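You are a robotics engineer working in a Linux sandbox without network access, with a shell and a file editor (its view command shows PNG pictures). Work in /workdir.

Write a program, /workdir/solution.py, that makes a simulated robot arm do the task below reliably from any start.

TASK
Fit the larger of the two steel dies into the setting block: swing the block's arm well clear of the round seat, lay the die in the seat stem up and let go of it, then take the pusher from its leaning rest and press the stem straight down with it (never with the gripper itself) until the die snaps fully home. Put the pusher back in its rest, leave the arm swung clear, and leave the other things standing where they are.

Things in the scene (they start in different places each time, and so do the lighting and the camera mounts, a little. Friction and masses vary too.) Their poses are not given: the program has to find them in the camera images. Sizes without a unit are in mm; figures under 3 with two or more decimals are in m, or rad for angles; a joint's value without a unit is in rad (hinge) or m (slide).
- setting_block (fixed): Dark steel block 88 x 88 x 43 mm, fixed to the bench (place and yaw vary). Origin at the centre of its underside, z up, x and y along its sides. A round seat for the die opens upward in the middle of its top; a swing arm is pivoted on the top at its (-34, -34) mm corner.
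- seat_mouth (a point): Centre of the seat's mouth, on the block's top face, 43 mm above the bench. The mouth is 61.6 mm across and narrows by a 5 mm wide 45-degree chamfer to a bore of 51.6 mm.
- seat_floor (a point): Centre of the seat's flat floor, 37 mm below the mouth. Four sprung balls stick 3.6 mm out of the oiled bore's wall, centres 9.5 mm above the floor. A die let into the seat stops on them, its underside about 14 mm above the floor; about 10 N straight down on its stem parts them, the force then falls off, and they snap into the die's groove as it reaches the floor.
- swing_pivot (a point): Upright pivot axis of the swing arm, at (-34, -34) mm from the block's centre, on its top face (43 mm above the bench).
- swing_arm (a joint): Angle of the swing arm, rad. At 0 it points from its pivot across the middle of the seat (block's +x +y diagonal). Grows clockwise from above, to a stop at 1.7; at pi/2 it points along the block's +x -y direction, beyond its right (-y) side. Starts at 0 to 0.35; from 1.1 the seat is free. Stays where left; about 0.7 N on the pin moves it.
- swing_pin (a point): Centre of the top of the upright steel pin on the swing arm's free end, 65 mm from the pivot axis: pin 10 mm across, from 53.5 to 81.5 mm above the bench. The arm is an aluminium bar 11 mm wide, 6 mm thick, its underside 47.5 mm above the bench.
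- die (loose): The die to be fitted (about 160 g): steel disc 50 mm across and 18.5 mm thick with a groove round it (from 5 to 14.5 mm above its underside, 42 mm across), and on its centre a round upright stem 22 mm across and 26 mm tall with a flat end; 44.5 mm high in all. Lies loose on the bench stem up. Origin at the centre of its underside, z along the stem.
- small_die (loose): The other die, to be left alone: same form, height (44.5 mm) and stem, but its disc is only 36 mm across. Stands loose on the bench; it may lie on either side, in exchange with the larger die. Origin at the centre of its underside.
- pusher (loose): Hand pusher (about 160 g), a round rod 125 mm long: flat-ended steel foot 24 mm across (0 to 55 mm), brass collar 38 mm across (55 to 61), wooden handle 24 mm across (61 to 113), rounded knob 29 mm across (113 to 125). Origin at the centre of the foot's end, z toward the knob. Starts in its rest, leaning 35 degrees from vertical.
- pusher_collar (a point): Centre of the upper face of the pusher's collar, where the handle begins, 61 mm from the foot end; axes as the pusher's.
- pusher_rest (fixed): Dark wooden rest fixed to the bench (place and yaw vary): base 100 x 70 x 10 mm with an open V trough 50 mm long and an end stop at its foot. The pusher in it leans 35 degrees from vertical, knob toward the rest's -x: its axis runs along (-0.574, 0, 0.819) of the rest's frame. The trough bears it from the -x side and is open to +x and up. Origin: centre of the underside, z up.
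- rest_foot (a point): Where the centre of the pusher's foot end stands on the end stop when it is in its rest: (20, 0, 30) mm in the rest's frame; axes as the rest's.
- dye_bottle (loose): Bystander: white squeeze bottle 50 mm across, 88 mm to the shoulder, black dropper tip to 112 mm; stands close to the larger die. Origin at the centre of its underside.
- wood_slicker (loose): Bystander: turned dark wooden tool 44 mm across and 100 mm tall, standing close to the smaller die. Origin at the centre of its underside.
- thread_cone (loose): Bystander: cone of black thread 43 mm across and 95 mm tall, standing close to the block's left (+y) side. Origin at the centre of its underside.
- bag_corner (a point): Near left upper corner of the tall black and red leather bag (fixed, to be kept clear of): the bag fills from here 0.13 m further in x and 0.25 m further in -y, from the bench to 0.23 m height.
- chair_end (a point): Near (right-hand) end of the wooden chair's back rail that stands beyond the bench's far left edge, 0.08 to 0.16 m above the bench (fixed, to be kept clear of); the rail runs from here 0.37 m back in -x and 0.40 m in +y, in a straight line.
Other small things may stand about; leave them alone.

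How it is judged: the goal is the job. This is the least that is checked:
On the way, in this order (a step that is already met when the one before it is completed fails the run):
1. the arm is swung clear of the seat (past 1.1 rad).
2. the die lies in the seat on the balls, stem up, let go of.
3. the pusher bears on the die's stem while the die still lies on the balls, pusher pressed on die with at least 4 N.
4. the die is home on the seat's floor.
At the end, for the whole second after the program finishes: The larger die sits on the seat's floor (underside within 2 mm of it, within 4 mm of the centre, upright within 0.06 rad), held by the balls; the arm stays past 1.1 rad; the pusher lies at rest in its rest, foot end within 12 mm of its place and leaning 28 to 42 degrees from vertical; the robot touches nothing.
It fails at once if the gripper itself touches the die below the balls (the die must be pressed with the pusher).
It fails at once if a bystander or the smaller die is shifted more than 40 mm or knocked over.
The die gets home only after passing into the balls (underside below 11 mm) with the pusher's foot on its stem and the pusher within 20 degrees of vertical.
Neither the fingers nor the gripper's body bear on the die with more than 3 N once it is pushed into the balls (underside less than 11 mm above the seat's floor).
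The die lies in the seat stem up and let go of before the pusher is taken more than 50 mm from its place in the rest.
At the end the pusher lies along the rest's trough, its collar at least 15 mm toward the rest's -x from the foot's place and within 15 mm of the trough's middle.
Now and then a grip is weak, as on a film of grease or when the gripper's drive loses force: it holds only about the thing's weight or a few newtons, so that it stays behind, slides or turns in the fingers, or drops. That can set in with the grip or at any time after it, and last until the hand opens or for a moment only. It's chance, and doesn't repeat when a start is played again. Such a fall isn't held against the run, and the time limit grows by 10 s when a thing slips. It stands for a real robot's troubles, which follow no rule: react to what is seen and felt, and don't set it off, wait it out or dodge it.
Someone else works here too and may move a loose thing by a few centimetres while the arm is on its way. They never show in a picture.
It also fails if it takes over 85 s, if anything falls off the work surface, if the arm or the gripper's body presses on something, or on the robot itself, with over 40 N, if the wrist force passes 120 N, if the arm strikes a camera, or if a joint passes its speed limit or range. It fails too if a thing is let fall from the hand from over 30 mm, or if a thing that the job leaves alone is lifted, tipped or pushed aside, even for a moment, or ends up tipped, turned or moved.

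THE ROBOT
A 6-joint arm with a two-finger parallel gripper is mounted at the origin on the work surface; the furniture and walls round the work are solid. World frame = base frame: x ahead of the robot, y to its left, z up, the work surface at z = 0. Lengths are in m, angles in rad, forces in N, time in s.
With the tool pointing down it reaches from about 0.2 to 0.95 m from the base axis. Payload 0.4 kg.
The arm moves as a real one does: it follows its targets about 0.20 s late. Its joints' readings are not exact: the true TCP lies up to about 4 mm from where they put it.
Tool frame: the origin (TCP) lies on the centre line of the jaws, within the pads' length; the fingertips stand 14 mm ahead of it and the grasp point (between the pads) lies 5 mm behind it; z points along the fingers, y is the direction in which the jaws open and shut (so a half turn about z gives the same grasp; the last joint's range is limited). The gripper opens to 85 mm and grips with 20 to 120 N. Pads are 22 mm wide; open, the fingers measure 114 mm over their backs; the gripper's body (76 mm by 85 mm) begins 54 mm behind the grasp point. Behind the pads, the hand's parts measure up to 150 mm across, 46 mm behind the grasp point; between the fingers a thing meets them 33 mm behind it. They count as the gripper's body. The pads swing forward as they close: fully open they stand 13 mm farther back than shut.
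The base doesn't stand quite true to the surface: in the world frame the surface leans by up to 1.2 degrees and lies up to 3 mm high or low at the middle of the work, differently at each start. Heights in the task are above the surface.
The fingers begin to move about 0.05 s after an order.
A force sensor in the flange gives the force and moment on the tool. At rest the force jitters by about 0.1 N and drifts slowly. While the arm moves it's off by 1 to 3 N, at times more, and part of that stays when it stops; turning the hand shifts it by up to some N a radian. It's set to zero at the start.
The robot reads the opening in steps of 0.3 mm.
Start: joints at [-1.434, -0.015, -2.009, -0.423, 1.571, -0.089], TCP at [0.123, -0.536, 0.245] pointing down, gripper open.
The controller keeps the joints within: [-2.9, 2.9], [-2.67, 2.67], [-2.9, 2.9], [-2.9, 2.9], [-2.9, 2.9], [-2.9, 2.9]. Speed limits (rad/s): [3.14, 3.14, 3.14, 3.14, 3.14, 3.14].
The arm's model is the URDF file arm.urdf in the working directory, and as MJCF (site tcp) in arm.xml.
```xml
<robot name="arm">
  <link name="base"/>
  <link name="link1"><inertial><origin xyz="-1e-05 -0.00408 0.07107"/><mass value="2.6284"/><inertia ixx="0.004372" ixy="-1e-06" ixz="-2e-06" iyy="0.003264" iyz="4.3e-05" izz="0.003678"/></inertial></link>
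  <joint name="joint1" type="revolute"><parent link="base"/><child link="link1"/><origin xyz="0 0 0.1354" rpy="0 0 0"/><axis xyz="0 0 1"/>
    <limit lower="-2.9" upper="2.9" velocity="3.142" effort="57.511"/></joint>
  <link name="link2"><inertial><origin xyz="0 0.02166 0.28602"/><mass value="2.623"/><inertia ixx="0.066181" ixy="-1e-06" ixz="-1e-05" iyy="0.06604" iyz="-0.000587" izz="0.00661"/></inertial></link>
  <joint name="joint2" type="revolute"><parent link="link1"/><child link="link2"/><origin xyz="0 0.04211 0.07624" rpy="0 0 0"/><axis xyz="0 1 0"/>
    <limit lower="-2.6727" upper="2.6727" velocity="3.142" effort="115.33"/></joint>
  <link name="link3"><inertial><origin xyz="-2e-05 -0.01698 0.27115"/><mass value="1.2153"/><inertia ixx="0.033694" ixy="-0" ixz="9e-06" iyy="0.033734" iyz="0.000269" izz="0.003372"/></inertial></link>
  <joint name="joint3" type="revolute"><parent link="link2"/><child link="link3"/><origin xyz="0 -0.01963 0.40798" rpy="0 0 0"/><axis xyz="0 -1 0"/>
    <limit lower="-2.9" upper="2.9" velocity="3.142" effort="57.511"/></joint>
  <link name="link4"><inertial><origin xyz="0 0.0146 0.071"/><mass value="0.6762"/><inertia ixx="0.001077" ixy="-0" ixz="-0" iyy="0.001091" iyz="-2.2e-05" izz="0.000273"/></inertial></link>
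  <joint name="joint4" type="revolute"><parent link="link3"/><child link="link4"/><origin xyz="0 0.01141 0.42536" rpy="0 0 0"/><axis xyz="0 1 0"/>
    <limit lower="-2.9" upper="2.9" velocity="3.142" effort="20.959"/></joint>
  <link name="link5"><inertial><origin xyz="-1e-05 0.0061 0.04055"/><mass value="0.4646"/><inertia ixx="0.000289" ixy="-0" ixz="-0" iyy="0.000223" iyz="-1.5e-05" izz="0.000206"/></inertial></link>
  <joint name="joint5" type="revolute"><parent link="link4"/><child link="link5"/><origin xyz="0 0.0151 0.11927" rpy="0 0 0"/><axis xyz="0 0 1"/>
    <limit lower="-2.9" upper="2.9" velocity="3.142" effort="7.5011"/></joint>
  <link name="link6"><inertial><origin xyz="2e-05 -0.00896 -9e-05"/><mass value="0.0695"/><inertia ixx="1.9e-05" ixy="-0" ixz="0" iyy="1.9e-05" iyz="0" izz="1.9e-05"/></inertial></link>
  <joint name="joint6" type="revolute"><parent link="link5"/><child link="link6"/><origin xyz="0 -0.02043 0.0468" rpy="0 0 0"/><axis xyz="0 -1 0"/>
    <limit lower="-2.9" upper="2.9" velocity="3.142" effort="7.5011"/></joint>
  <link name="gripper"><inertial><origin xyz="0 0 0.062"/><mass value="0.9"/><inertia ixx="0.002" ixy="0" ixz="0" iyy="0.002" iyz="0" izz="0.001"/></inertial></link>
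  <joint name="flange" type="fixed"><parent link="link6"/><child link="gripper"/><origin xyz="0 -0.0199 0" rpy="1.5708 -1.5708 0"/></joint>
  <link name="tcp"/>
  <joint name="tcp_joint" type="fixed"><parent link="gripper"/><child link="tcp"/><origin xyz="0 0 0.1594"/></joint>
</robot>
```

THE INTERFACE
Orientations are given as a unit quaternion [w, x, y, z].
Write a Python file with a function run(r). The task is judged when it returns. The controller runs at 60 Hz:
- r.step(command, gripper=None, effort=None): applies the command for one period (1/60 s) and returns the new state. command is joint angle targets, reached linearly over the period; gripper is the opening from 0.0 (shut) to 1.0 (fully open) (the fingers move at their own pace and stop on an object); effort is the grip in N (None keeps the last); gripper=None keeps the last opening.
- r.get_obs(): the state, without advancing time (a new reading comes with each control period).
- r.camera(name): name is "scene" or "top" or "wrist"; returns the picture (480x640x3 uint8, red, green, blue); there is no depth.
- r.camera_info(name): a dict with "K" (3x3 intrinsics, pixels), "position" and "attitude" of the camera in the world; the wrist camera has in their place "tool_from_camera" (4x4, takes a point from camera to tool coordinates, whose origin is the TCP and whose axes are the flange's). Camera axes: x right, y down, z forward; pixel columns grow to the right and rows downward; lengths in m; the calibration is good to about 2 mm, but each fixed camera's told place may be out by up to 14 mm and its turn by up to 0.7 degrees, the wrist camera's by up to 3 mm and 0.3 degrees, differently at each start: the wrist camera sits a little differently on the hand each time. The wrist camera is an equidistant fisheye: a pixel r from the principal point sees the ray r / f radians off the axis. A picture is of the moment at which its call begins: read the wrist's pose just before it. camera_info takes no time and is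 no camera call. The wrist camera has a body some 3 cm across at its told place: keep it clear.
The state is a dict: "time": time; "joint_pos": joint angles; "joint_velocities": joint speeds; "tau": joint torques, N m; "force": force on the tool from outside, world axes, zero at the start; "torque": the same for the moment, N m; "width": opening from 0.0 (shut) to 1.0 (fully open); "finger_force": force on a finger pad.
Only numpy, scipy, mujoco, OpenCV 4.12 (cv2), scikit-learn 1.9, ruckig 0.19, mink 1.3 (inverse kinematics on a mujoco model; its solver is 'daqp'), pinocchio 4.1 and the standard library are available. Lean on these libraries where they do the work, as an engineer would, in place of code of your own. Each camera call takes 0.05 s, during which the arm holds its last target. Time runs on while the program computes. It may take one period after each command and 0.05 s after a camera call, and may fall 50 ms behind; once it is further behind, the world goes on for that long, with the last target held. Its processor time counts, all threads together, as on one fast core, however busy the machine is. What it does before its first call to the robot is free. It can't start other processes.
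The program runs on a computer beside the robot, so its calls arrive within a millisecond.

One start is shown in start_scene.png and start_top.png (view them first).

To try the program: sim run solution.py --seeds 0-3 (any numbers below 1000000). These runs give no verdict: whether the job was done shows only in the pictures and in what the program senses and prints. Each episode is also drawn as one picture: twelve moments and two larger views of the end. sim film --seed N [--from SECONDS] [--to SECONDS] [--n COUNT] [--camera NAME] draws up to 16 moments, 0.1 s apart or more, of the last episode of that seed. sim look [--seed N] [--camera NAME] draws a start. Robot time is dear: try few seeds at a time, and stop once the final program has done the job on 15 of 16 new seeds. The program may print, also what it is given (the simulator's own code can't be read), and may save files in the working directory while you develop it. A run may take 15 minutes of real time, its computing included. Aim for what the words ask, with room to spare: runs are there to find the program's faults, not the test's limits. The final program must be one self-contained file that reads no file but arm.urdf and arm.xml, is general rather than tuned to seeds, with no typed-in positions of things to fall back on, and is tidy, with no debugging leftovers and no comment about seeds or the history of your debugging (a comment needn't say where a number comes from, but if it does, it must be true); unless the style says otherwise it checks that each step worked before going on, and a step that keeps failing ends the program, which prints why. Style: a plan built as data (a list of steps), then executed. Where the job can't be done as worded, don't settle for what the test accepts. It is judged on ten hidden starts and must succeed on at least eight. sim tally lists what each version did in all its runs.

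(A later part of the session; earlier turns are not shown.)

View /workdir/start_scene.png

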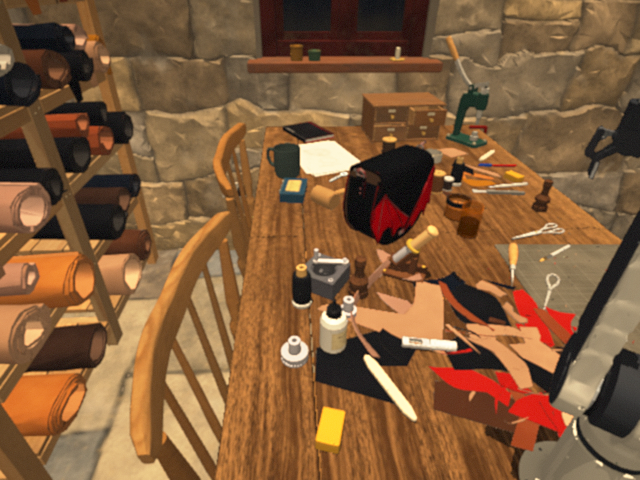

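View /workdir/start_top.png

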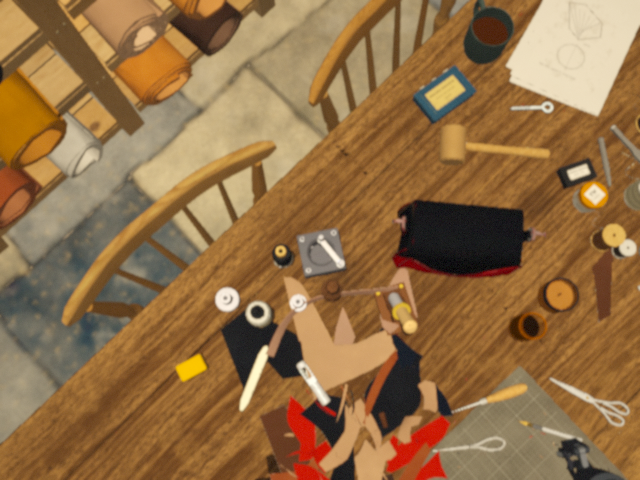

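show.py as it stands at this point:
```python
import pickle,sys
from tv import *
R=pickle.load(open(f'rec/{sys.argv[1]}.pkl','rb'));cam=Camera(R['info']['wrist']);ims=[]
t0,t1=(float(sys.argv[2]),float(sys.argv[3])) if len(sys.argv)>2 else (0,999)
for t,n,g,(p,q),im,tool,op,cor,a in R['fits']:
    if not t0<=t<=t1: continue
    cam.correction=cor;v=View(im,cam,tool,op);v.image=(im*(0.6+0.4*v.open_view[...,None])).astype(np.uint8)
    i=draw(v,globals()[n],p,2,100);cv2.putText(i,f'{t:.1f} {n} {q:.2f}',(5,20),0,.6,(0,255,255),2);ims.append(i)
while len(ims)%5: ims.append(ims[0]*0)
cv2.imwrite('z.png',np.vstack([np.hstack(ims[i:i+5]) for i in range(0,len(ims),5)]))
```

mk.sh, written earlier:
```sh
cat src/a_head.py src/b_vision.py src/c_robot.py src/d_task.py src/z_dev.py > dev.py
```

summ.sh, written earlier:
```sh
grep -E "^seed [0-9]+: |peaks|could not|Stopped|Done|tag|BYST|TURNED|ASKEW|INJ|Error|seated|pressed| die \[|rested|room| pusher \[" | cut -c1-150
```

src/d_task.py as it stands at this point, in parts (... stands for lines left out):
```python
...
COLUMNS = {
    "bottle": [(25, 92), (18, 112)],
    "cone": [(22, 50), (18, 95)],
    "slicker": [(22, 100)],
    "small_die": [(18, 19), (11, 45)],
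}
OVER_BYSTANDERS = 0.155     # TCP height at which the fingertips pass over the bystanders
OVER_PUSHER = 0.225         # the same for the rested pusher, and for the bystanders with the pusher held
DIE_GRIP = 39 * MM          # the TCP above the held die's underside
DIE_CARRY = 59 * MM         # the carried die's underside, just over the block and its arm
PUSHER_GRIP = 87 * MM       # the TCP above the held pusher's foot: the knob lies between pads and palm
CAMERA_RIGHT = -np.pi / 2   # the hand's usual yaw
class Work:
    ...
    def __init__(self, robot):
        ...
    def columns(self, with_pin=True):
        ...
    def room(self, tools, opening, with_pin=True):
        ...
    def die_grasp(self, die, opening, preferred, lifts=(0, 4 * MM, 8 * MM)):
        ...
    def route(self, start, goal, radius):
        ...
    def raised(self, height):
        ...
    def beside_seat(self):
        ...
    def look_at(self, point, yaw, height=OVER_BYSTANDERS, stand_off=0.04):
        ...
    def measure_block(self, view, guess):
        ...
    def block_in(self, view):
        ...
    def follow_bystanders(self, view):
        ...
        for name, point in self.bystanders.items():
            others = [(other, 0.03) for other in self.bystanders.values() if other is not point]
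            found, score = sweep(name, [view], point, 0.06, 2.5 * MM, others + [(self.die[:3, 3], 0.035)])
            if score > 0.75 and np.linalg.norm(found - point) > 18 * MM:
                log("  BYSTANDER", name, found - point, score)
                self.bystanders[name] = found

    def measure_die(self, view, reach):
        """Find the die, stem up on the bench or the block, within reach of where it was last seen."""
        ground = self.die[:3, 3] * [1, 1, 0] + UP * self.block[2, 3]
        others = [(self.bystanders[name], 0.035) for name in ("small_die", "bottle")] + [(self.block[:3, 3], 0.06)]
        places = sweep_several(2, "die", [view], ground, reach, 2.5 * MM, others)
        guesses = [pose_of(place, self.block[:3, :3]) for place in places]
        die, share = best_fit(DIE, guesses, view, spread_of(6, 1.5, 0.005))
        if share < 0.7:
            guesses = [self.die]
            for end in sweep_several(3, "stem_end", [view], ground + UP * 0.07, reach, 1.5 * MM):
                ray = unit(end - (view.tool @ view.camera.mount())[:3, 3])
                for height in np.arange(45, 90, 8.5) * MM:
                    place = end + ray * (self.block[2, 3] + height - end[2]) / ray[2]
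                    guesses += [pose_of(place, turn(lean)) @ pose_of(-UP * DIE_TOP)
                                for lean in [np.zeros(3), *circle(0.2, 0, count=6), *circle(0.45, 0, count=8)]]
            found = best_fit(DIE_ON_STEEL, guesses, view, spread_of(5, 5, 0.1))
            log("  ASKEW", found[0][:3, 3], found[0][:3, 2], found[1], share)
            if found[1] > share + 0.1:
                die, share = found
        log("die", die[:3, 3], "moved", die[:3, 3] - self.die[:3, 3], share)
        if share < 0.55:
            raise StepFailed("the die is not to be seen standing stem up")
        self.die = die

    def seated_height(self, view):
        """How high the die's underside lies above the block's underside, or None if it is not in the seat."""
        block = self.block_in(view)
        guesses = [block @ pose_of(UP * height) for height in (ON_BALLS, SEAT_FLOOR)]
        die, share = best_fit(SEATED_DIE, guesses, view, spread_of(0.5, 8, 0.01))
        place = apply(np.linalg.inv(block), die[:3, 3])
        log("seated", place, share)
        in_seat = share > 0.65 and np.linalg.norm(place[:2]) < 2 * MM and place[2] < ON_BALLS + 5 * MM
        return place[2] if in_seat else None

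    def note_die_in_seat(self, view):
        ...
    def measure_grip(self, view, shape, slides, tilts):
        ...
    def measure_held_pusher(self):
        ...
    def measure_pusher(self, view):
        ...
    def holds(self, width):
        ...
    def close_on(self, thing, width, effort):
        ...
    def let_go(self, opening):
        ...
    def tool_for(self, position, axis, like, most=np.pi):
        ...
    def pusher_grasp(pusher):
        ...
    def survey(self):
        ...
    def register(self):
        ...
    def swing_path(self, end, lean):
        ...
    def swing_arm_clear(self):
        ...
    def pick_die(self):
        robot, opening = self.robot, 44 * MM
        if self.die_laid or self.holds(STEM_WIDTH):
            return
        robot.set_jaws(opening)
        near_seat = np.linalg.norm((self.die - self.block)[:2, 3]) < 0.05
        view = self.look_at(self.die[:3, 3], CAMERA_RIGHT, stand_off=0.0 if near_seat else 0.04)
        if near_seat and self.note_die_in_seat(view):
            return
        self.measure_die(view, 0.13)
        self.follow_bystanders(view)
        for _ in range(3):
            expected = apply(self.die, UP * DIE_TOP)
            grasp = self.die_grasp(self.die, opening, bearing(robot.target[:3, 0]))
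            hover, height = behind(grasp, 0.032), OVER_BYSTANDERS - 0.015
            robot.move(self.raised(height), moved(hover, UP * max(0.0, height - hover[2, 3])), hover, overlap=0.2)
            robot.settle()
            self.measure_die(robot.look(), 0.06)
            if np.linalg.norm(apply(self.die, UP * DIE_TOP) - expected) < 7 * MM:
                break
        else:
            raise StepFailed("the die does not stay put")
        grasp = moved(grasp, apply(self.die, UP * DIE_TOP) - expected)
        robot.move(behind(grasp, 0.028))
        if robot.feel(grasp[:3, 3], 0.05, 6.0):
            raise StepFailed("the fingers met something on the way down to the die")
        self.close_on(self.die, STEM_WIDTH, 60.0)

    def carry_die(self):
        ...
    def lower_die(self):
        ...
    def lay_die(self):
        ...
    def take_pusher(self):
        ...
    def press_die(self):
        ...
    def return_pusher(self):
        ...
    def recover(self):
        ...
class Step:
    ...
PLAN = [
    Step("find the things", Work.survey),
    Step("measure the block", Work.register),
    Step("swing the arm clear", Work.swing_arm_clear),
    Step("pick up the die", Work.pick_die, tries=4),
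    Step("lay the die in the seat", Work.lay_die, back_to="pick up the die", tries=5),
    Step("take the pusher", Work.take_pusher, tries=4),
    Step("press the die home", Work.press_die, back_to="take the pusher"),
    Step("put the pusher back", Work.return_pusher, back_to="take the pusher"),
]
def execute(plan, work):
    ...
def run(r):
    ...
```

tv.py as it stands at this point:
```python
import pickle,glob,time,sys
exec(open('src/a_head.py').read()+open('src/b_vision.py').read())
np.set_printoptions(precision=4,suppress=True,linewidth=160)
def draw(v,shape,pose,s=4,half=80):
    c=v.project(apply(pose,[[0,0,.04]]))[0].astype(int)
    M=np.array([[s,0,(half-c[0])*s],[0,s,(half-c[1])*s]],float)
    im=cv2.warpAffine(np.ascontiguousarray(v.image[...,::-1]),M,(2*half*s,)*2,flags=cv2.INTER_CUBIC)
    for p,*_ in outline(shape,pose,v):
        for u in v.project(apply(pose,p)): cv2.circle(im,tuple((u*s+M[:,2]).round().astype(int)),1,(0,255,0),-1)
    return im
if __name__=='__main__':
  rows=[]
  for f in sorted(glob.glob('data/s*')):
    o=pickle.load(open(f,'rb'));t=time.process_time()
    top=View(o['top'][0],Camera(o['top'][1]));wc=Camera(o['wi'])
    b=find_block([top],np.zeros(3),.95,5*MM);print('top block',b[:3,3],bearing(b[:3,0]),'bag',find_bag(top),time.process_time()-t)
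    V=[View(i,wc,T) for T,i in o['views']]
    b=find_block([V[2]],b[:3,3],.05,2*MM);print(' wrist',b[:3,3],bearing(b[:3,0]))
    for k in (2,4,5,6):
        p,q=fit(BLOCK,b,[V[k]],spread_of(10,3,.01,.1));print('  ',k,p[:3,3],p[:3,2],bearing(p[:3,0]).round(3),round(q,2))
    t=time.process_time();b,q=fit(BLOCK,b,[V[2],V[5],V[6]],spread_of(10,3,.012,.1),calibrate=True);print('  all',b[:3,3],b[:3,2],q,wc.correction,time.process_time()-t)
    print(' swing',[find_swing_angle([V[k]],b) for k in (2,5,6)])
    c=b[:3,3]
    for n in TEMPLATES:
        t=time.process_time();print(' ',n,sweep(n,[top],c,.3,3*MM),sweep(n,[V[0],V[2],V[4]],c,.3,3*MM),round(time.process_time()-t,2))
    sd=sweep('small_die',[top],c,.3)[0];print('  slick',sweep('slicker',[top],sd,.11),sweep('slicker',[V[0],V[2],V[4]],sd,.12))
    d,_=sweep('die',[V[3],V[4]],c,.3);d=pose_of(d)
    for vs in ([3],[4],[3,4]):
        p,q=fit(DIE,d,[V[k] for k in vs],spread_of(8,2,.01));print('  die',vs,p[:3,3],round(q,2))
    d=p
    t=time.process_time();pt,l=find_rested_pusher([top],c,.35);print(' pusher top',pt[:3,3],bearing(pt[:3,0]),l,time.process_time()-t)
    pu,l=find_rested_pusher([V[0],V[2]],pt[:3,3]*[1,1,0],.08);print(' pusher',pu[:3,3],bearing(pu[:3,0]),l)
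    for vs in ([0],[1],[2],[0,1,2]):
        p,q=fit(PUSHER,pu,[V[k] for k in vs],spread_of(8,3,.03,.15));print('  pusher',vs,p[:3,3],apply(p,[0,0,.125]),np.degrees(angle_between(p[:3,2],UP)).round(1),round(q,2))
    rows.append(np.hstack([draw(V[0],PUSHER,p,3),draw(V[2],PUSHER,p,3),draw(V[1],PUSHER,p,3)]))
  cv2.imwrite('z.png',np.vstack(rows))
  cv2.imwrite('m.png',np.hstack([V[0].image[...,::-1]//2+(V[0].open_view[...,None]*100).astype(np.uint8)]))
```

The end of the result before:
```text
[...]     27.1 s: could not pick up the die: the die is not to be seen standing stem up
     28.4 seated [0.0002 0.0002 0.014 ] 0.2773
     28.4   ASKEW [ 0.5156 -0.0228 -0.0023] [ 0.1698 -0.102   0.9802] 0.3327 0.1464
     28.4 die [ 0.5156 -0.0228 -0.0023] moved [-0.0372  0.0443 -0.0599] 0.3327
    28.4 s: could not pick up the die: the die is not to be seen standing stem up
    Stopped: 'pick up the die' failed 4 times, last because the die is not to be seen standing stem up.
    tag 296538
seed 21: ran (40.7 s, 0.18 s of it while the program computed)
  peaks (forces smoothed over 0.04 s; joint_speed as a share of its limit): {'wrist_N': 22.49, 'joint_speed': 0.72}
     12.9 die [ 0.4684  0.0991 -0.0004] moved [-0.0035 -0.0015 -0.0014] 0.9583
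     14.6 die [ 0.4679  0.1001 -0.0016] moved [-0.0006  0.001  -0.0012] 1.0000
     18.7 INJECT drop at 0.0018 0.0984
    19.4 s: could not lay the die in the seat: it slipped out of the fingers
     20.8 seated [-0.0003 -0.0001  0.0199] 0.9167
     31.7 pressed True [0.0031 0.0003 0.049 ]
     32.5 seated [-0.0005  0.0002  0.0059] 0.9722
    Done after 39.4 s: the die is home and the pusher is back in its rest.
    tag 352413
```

```bash
cd /workdir; python - <<'E'
import pickle,cv2,numpy as np
R=pickle.load(open('rec/276729.pkl','rb'));a=R['pics'];b=pickle.load(open('rec/296538.pkl','rb'))['pics']
z=lambda im:cv2.resize(im[110:390,180:460],(640,640),interpolation=cv2.INTER_CUBIC)
cv2.imwrite('m.png',np.vstack([np.hstack([z(a[k][2]) for k in (4,5,6)]),np.hstack([z(a[7][2]),z(b[-4][2]),z(b[-1][2])])])[...,::-1])
E
python show.py 276729 21 21.2
```

View /workdir/m.png

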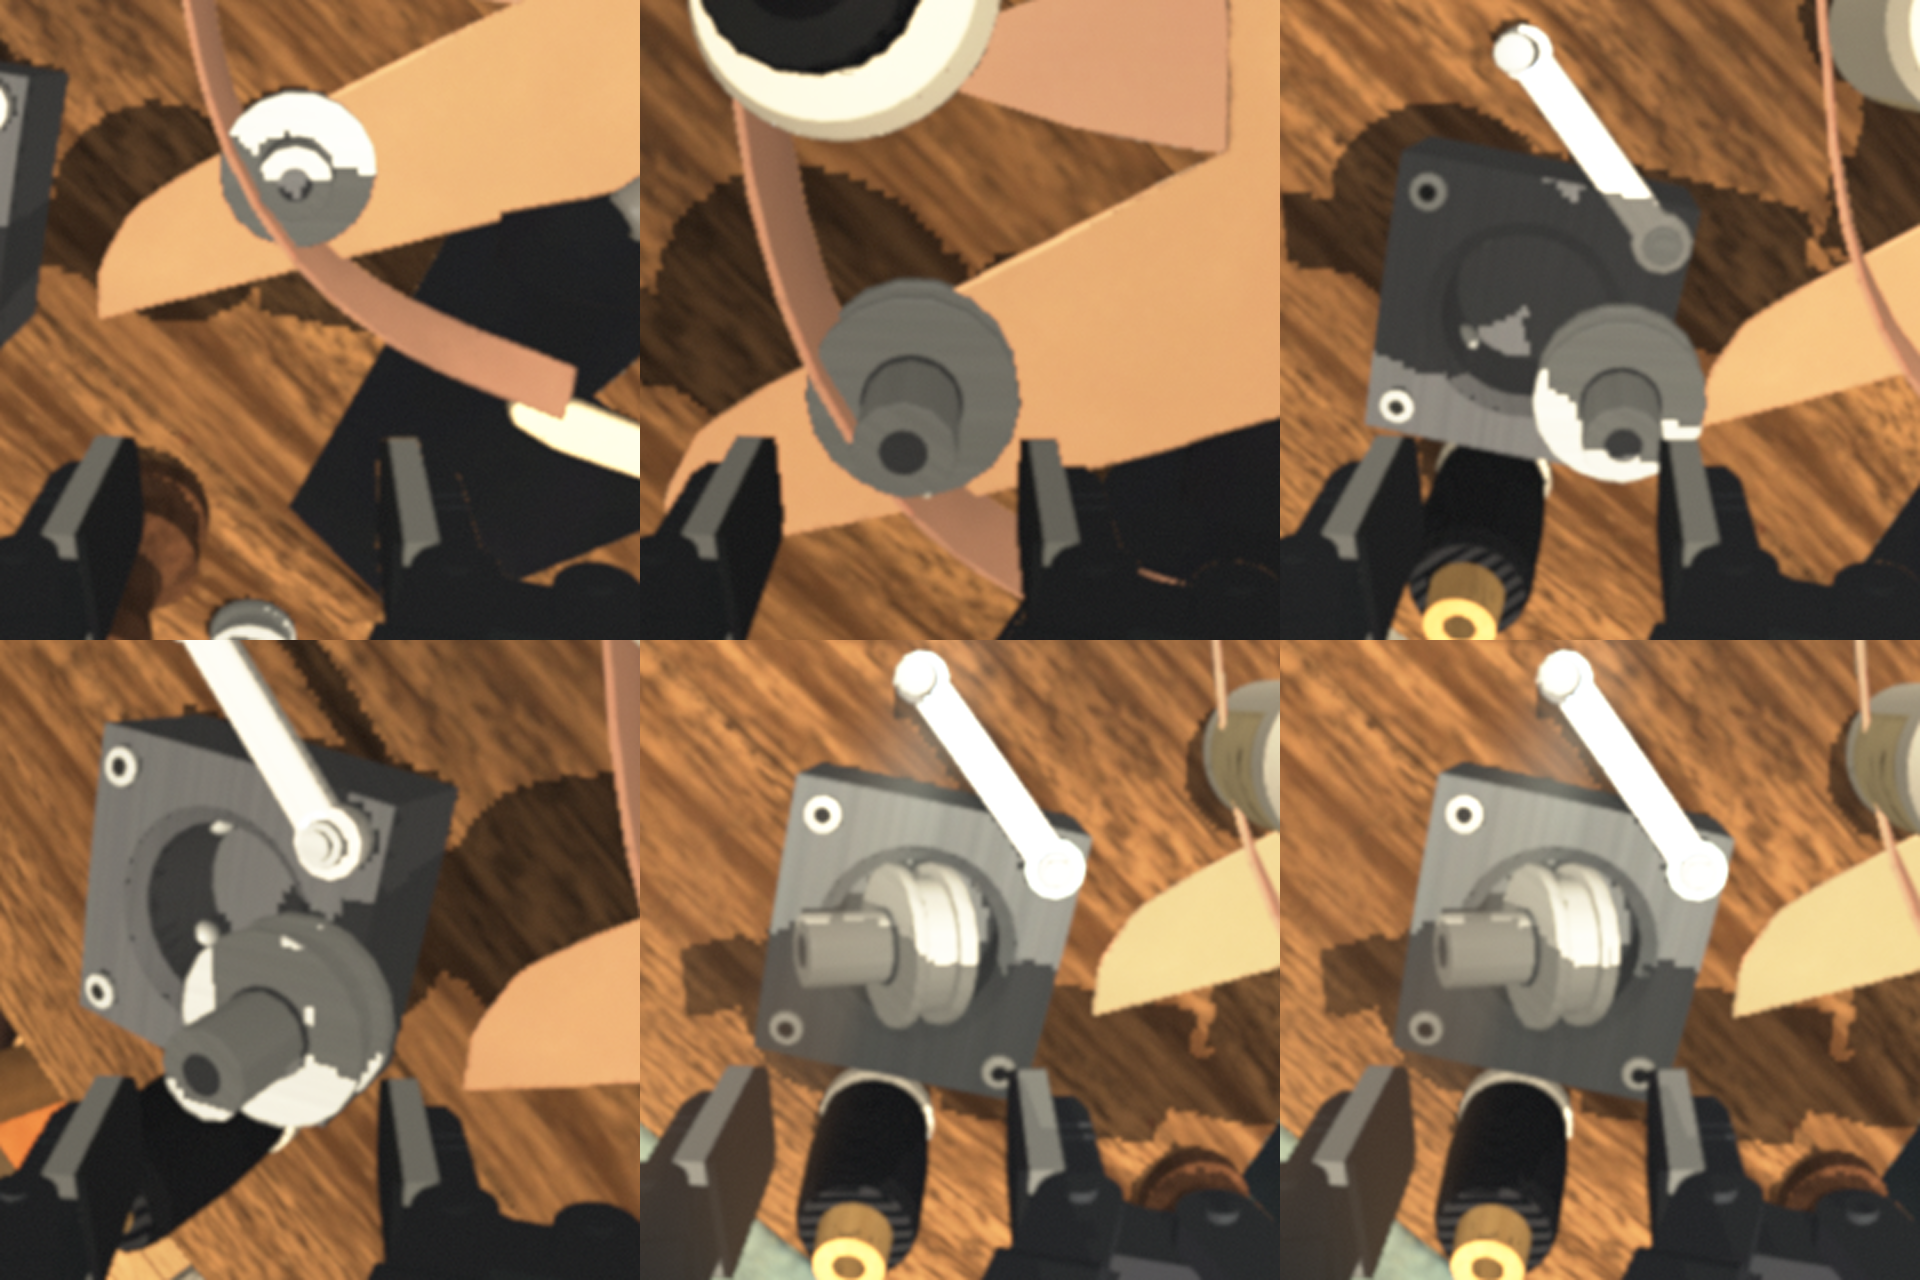

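```bash
cd /workdir; cat > td.py <<'E'
from tv import *
R=pickle.load(open('rec/276729.pkl','rb'));cam=Camera(R['info']['wrist']);ims=[]
for t,n,g,(p,q),im,tool,op,cor,a in R['fits']:
    if n.startswith('DIE') and (12<t<13 or 19<t<21.5):
        cam.correction=cor;v=View(im,cam,tool,op);print(round(t,1),n,g[:3,3],g[:3,2],'->',p[:3,3],p[:3,2],round(q,2))
        if t>19 and n!='DIE' or t<13 and n=='DIE': ims.append(draw(v,DIE,p,3,66))
cv2.imwrite('z.png',np.vstack([np.hstack(ims[i:i+5]) for i in range(0,10,5)]))
E
python td.py
```

View /workdir/z.png

```text
12.5 DIE [ 0.4215 -0.084   0.0019] [-0.0065  0.0012  1.    ] -> [ 0.4221 -0.083   0.0005] [-0.0077  0.0022  1.    ] 0.55
12.5 DIE [ 0.419  -0.104   0.0019] [-0.0065  0.0012  1.    ] -> [ 0.4189 -0.1023  0.0018] [-0.0065  0.0012  1.    ] 0.1
12.5 DIE_ON_STEEL [ 0.424  -0.084   0.0015] [0. 0. 1.] -> [ 0.4225 -0.0828 -0.004 ] [-0.0168  0.0157  0.9997] 0.9
12.5 DIE_ON_STEEL [ 0.5155 -0.0052  0.0153] [-0.435   0.      0.9004] -> [ 0.5163 -0.0053  0.0147] [-0.5022 -0.0261  0.8644] 0.36
12.5 DIE_ON_STEEL [ 0.5123 -0.0095  0.0238] [-0.435   0.      0.9004] -> [ 0.5136 -0.0091  0.0245] [-0.495  -0.0297  0.8684] 0.36
12.5 DIE_ON_STEEL [ 0.5186 -0.0009  0.0068] [-0.435   0.      0.9004] -> [ 0.5194 -0.002   0.005 ] [-0.507  -0.027   0.8615] 0.42
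19.2 DIE [ 0.5255 -0.1361  0.0019] [-0.0065  0.0012  1.    ] -> [ 0.5223 -0.1398  0.0019] [-0.0067  0.0011  1.    ] 0.11
19.2 DIE [ 0.538  -0.1536  0.0019] [-0.0065  0.0012  1.    ] -> [ 0.5357 -0.1588  0.0019] [-0.0068  0.001   1.    ] 0.1
19.2 DIE_ON_STEEL [ 0.5291 -0.0611  0.0408] [-0.435   0.      0.9004] -> [ 0.5276 -0.063   0.0454] [-0.4801 -0.0181  0.877 ] 0.7
19.2 DIE_ON_STEEL [ 0.5284 -0.0569  0.0323] [-0.435   0.      0.9004] -> [ 0.5273 -0.0618  0.043 ] [-0.4423 -0.047   0.8956] 0.71
19.2 DIE_ON_STEEL [ 0.5298 -0.0652  0.0493] [-0.435   0.      0.9004] -> [ 0.5274 -0.064   0.0477] [-0.4827 -0.0123  0.8757] 0.72
19.2 DIE_ON_STEEL [0.5811 0.0532 0.0068] [-0.3076 -0.3076  0.9004] -> [0.5797 0.0555 0.0073] [-0.3208 -0.3201  0.8914] 0.48
21.1 DIE [ 0.5474 -0.0215  0.0019] [-0.0065  0.0012  1.    ] -> [ 0.5441 -0.0231  0.0016] [-0.007  0.001  1.   ] 0.09
21.1 DIE [ 0.5224 -0.029   0.0019] [-0.0065  0.0012  1.    ] -> [ 0.5197 -0.0256  0.0019] [-0.0066  0.0013  1.    ] 0.15
21.1 DIE_ON_STEEL [ 0.5274 -0.064   0.0477] [-0.4827 -0.0123  0.8757] -> [ 0.5252 -0.0626  0.0461] [-0.4173 -0.1312  0.8993] 0.45
21.1 DIE_ON_STEEL [ 0.5235 -0.0569  0.0493] [ 0.435  -0.      0.9004] -> [ 0.5246 -0.057   0.0455] [0.3869 0.0019 0.9221] 0.32
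21.1 DIE_ON_STEEL [ 0.554  -0.0532  0.0238] [0.3076 0.3076 0.9004] -> [ 0.5521 -0.0525  0.0257] [0.2858 0.0944 0.9536] 0.31
21.1 DIE_ON_STEEL [ 0.5375 -0.0374  0.0408] [ 0.3076 -0.3076  0.9004] -> [ 0.5405 -0.0365  0.0379] [ 0.3526 -0.281   0.8926] 0.28
```

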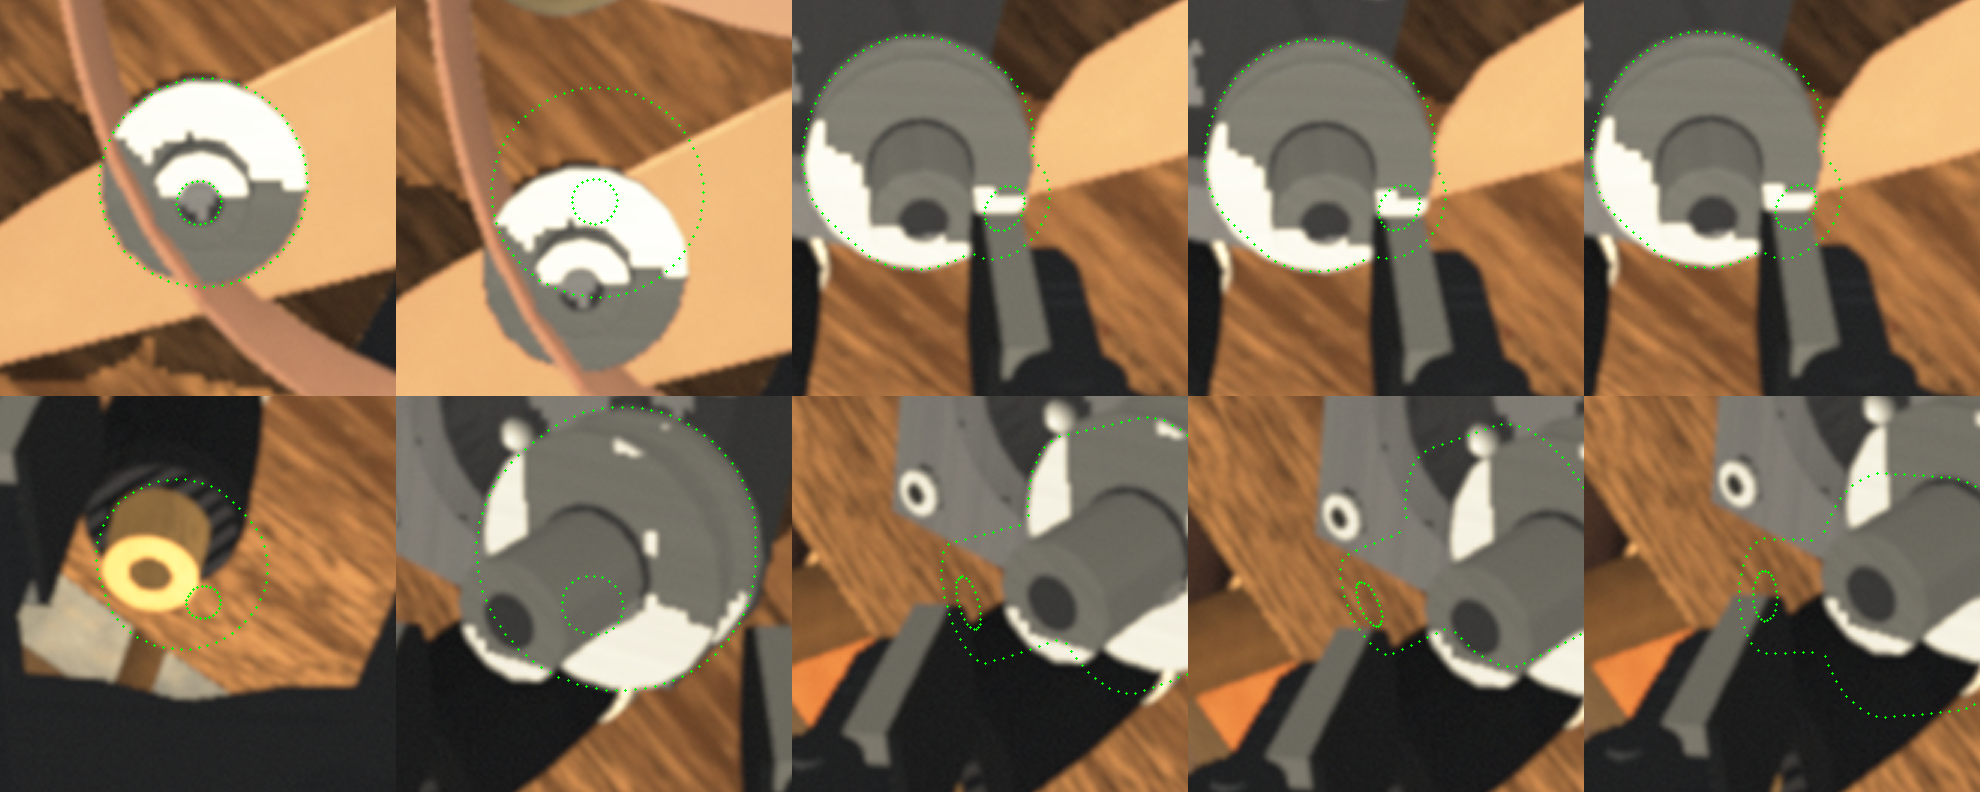

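```bash
cd /workdir; python - <<'E'
s=open('src/d_task.py').read()
i=s.index('    def measure_die');j=s.index('    def seated_height')
s=s[:i]+'''    def measure_die(self, view, reach):
        """Find the die standing stem up: on the bench within reach of where it was, or on the block."""
        block, level = self.block, self.block[:3, :3]
        ground = self.die[:3, 3].copy()
        if abs(ground[2] - block[2, 3]) > 10 * MM:
            ground[2] = block[2, 3]
        others = [(self.bystanders[name], 0.035) for name in ("small_die", "bottle")] + [(block[:3, 3], 0.06)]
        guesses = [pose_of(place, level) for place in sweep_several(2, "die", [view], ground, reach, 2.5 * MM, others)]
        die, share = best_fit(DIE, guesses, view, spread_of(6, 3, 0.01))
        if share < 0.7:
            guesses = [self.die, die]
            if np.linalg.norm((self.die - block)[:2, 3]) < reach:
                across = np.arange(-42, 43, 6) * MM
                guesses += [block @ pose_of(place) for place in box(across, across, [BLOCK_TOP])]
            found = best_fit(DIE_ON_STEEL, guesses, view, spread_of(5, 3, 0.015))
            log("  ASKEW", found[0][:3, 3], found[0][:3, 2], found[1], share)
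            die, share = max((die, share), found, key=lambda result: result[1])
        log("die", die[:3, 3], "moved", die[:3, 3] - self.die[:3, 3], share)
        if share < 0.55:
            raise StepFailed("the die is not to be seen standing stem up")
        self.die = pose_of(die[:3, 3], level)

'''+s[j:]
s=s.replace("stand_off=0.0 if near_seat else 0.04","stand_off=0.015 if near_seat else 0.04")
s=s.replace("near_seat = np.linalg.norm((self.die - self.block)[:2, 3]) < 0.05","near_seat = np.linalg.norm((self.die - self.block)[:2, 3]) < 0.06")
open('src/d_task.py','w').write(s)
s=open('src/b_vision.py').read()
import re
s=re.sub(r'    "stem_end": .*\n','',s)
open('src/b_vision.py','w').write(s)
E
sh mk.sh; for p in "18 0.085" "22 0.105"; do set -- $p; (cat dev.py src/z_inj.py; echo "DROP_AT=$2") > inj.py; sim run inj.py --seeds $1 > o$1.txt; sh summ.sh < o$1.txt | grep -vE " pusher \[|trough|rested";  done
```

```text
seed 18: ran (24.57 s, 1.28 s of it while the program computed)
  peaks (forces smoothed over 0.04 s; joint_speed as a share of its limit): {'wrist_N': 2.59, 'joint_speed': 0.57}
      4.6 swing room [0.0112 0.0106 0.01   0.0096 0.0112 0.0105 0.0099 0.0095]
     12.5 die [ 0.4223 -0.083  -0.0036] moved [-0.0017  0.0011 -0.0051] 0.8019
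     12.5 room 0.0255 -90.0000 0.0000
     14.0 die [ 0.4224 -0.0802 -0.0066] moved [ 0.0002  0.0028 -0.003 ] 0.8056
     15.5 room 0.0229 -90.0000 0.0000
     16.6 INJECT drop at 0.0816 0.0998
    17.3 s: could not lay the die in the seat: it slipped out of the fingers
     18.7 seated [ 0.0002 -0.0003  0.0287] 0.2462
     18.7   ASKEW [ 0.551  -0.0837  0.0454] [-0.0039  0.0018  1.    ] 0.5186 0.1527
     18.7 die [ 0.551  -0.0837  0.0454] moved [ 0.0097 -0.0016 -0.0157] 0.5186
    18.7 s: could not pick up the die: the die is not to be seen standing stem up
     20.1 seated [ 0.     -0.0003  0.0284] 0.2679
     20.1   ASKEW [ 0.5501 -0.0831  0.0462] [-0.0058  0.0025  1.    ] 0.4664 0.1696
     20.1 die [ 0.5501 -0.0831  0.0462] moved [ 0.0089 -0.0011 -0.0149] 0.4664
    20.1 s: could not pick up the die: the die is not to be seen standing stem up
     21.6 seated [ 0.0005 -0.0003  0.0289] 0.3268
     21.6   ASKEW [ 0.5526 -0.0845  0.0384] [-0.0048 -0.0065  1.    ] 0.5289 0.1161
     21.6 die [ 0.5526 -0.0845  0.0384] moved [ 0.0113 -0.0024 -0.0227] 0.5289
    21.6 s: could not pick up the die: the die is not to be seen standing stem up
     23.0 seated [ 0.0002 -0.0002  0.0288] 0.2540
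     23.0   ASKEW [ 0.551  -0.0837  0.0456] [-0.004   0.0021  1.    ] 0.4879 0.1454
     23.0 die [ 0.551  -0.0837  0.0456] moved [ 0.0097 -0.0017 -0.0155] 0.4879
    23.0 s: could not pick up the die: the die is not to be seen standing stem up
    Stopped: 'pick up the die' failed 4 times, last because the die is not to be seen standing stem up.
    tag 276729
seed 22: ran (54.88 s, 0.14 s of it while the program computed)
  peaks (forces smoothed over 0.04 s; joint_speed as a share of its limit): {'wrist_N': 22.2, 'joint_speed': 0.59}
      4.4 swing room [0.0048 0.0131 0.0159 0.0159 0.0095 0.0159 0.0159 0.0159]
     13.1 die [ 0.4356 -0.0649 -0.0067] moved [-0.0001  0.0007 -0.0034] 0.9681
     13.1 room 0.0141 -127.5000 0.0000
     14.8 die [ 0.4369 -0.0629 -0.0083] moved [ 0.0013  0.002  -0.0015] 0.8601
     16.3 room 0.0226 -112.5000 0.0000
    17.1 s: could not lay the die in the seat: it slipped out of the fingers
     19.0 die [ 0.4332 -0.0636 -0.0067] moved [-0.0016 -0.0018 -0.0311] 0.9715
     19.0 room 0.0151 -127.5000 0.0000
     20.7 die [ 0.4345 -0.0617 -0.008 ] moved [ 0.0013  0.0019 -0.0014] 0.8598
     22.2 room 0.0226 -112.5000 0.0000
     23.2 INJECT drop at 0.1032 0.0934
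    23.9 s: could not lay the die in the seat: it slipped out of the fingers
     25.5 die [ 0.4794 -0.093  -0.0032] moved [-0.0108  0.0183 -0.0581] 0.9895
     25.5 room 0.0115 -150.0000 0.0080
     27.4 die [ 0.4799 -0.0922 -0.0046] moved [ 0.0004  0.0008 -0.0014] 1.0000
     28.9 room 0.0226 -112.5000 0.0000
     33.8 laid True [ 0.0007 -0.0001  0.02  ]
     35.0 seated [-0.     -0.0004  0.0188] 0.9306
     37.4 pusher room [0.0327]
     45.8 pressed True [ 0.003  -0.0007  0.049 ]
     46.7 seated [-0.0001  0.0003  0.0056] 1.0000
    Done after 53.5 s: the die is home and the pusher is back in its rest.
    tag 336404
```

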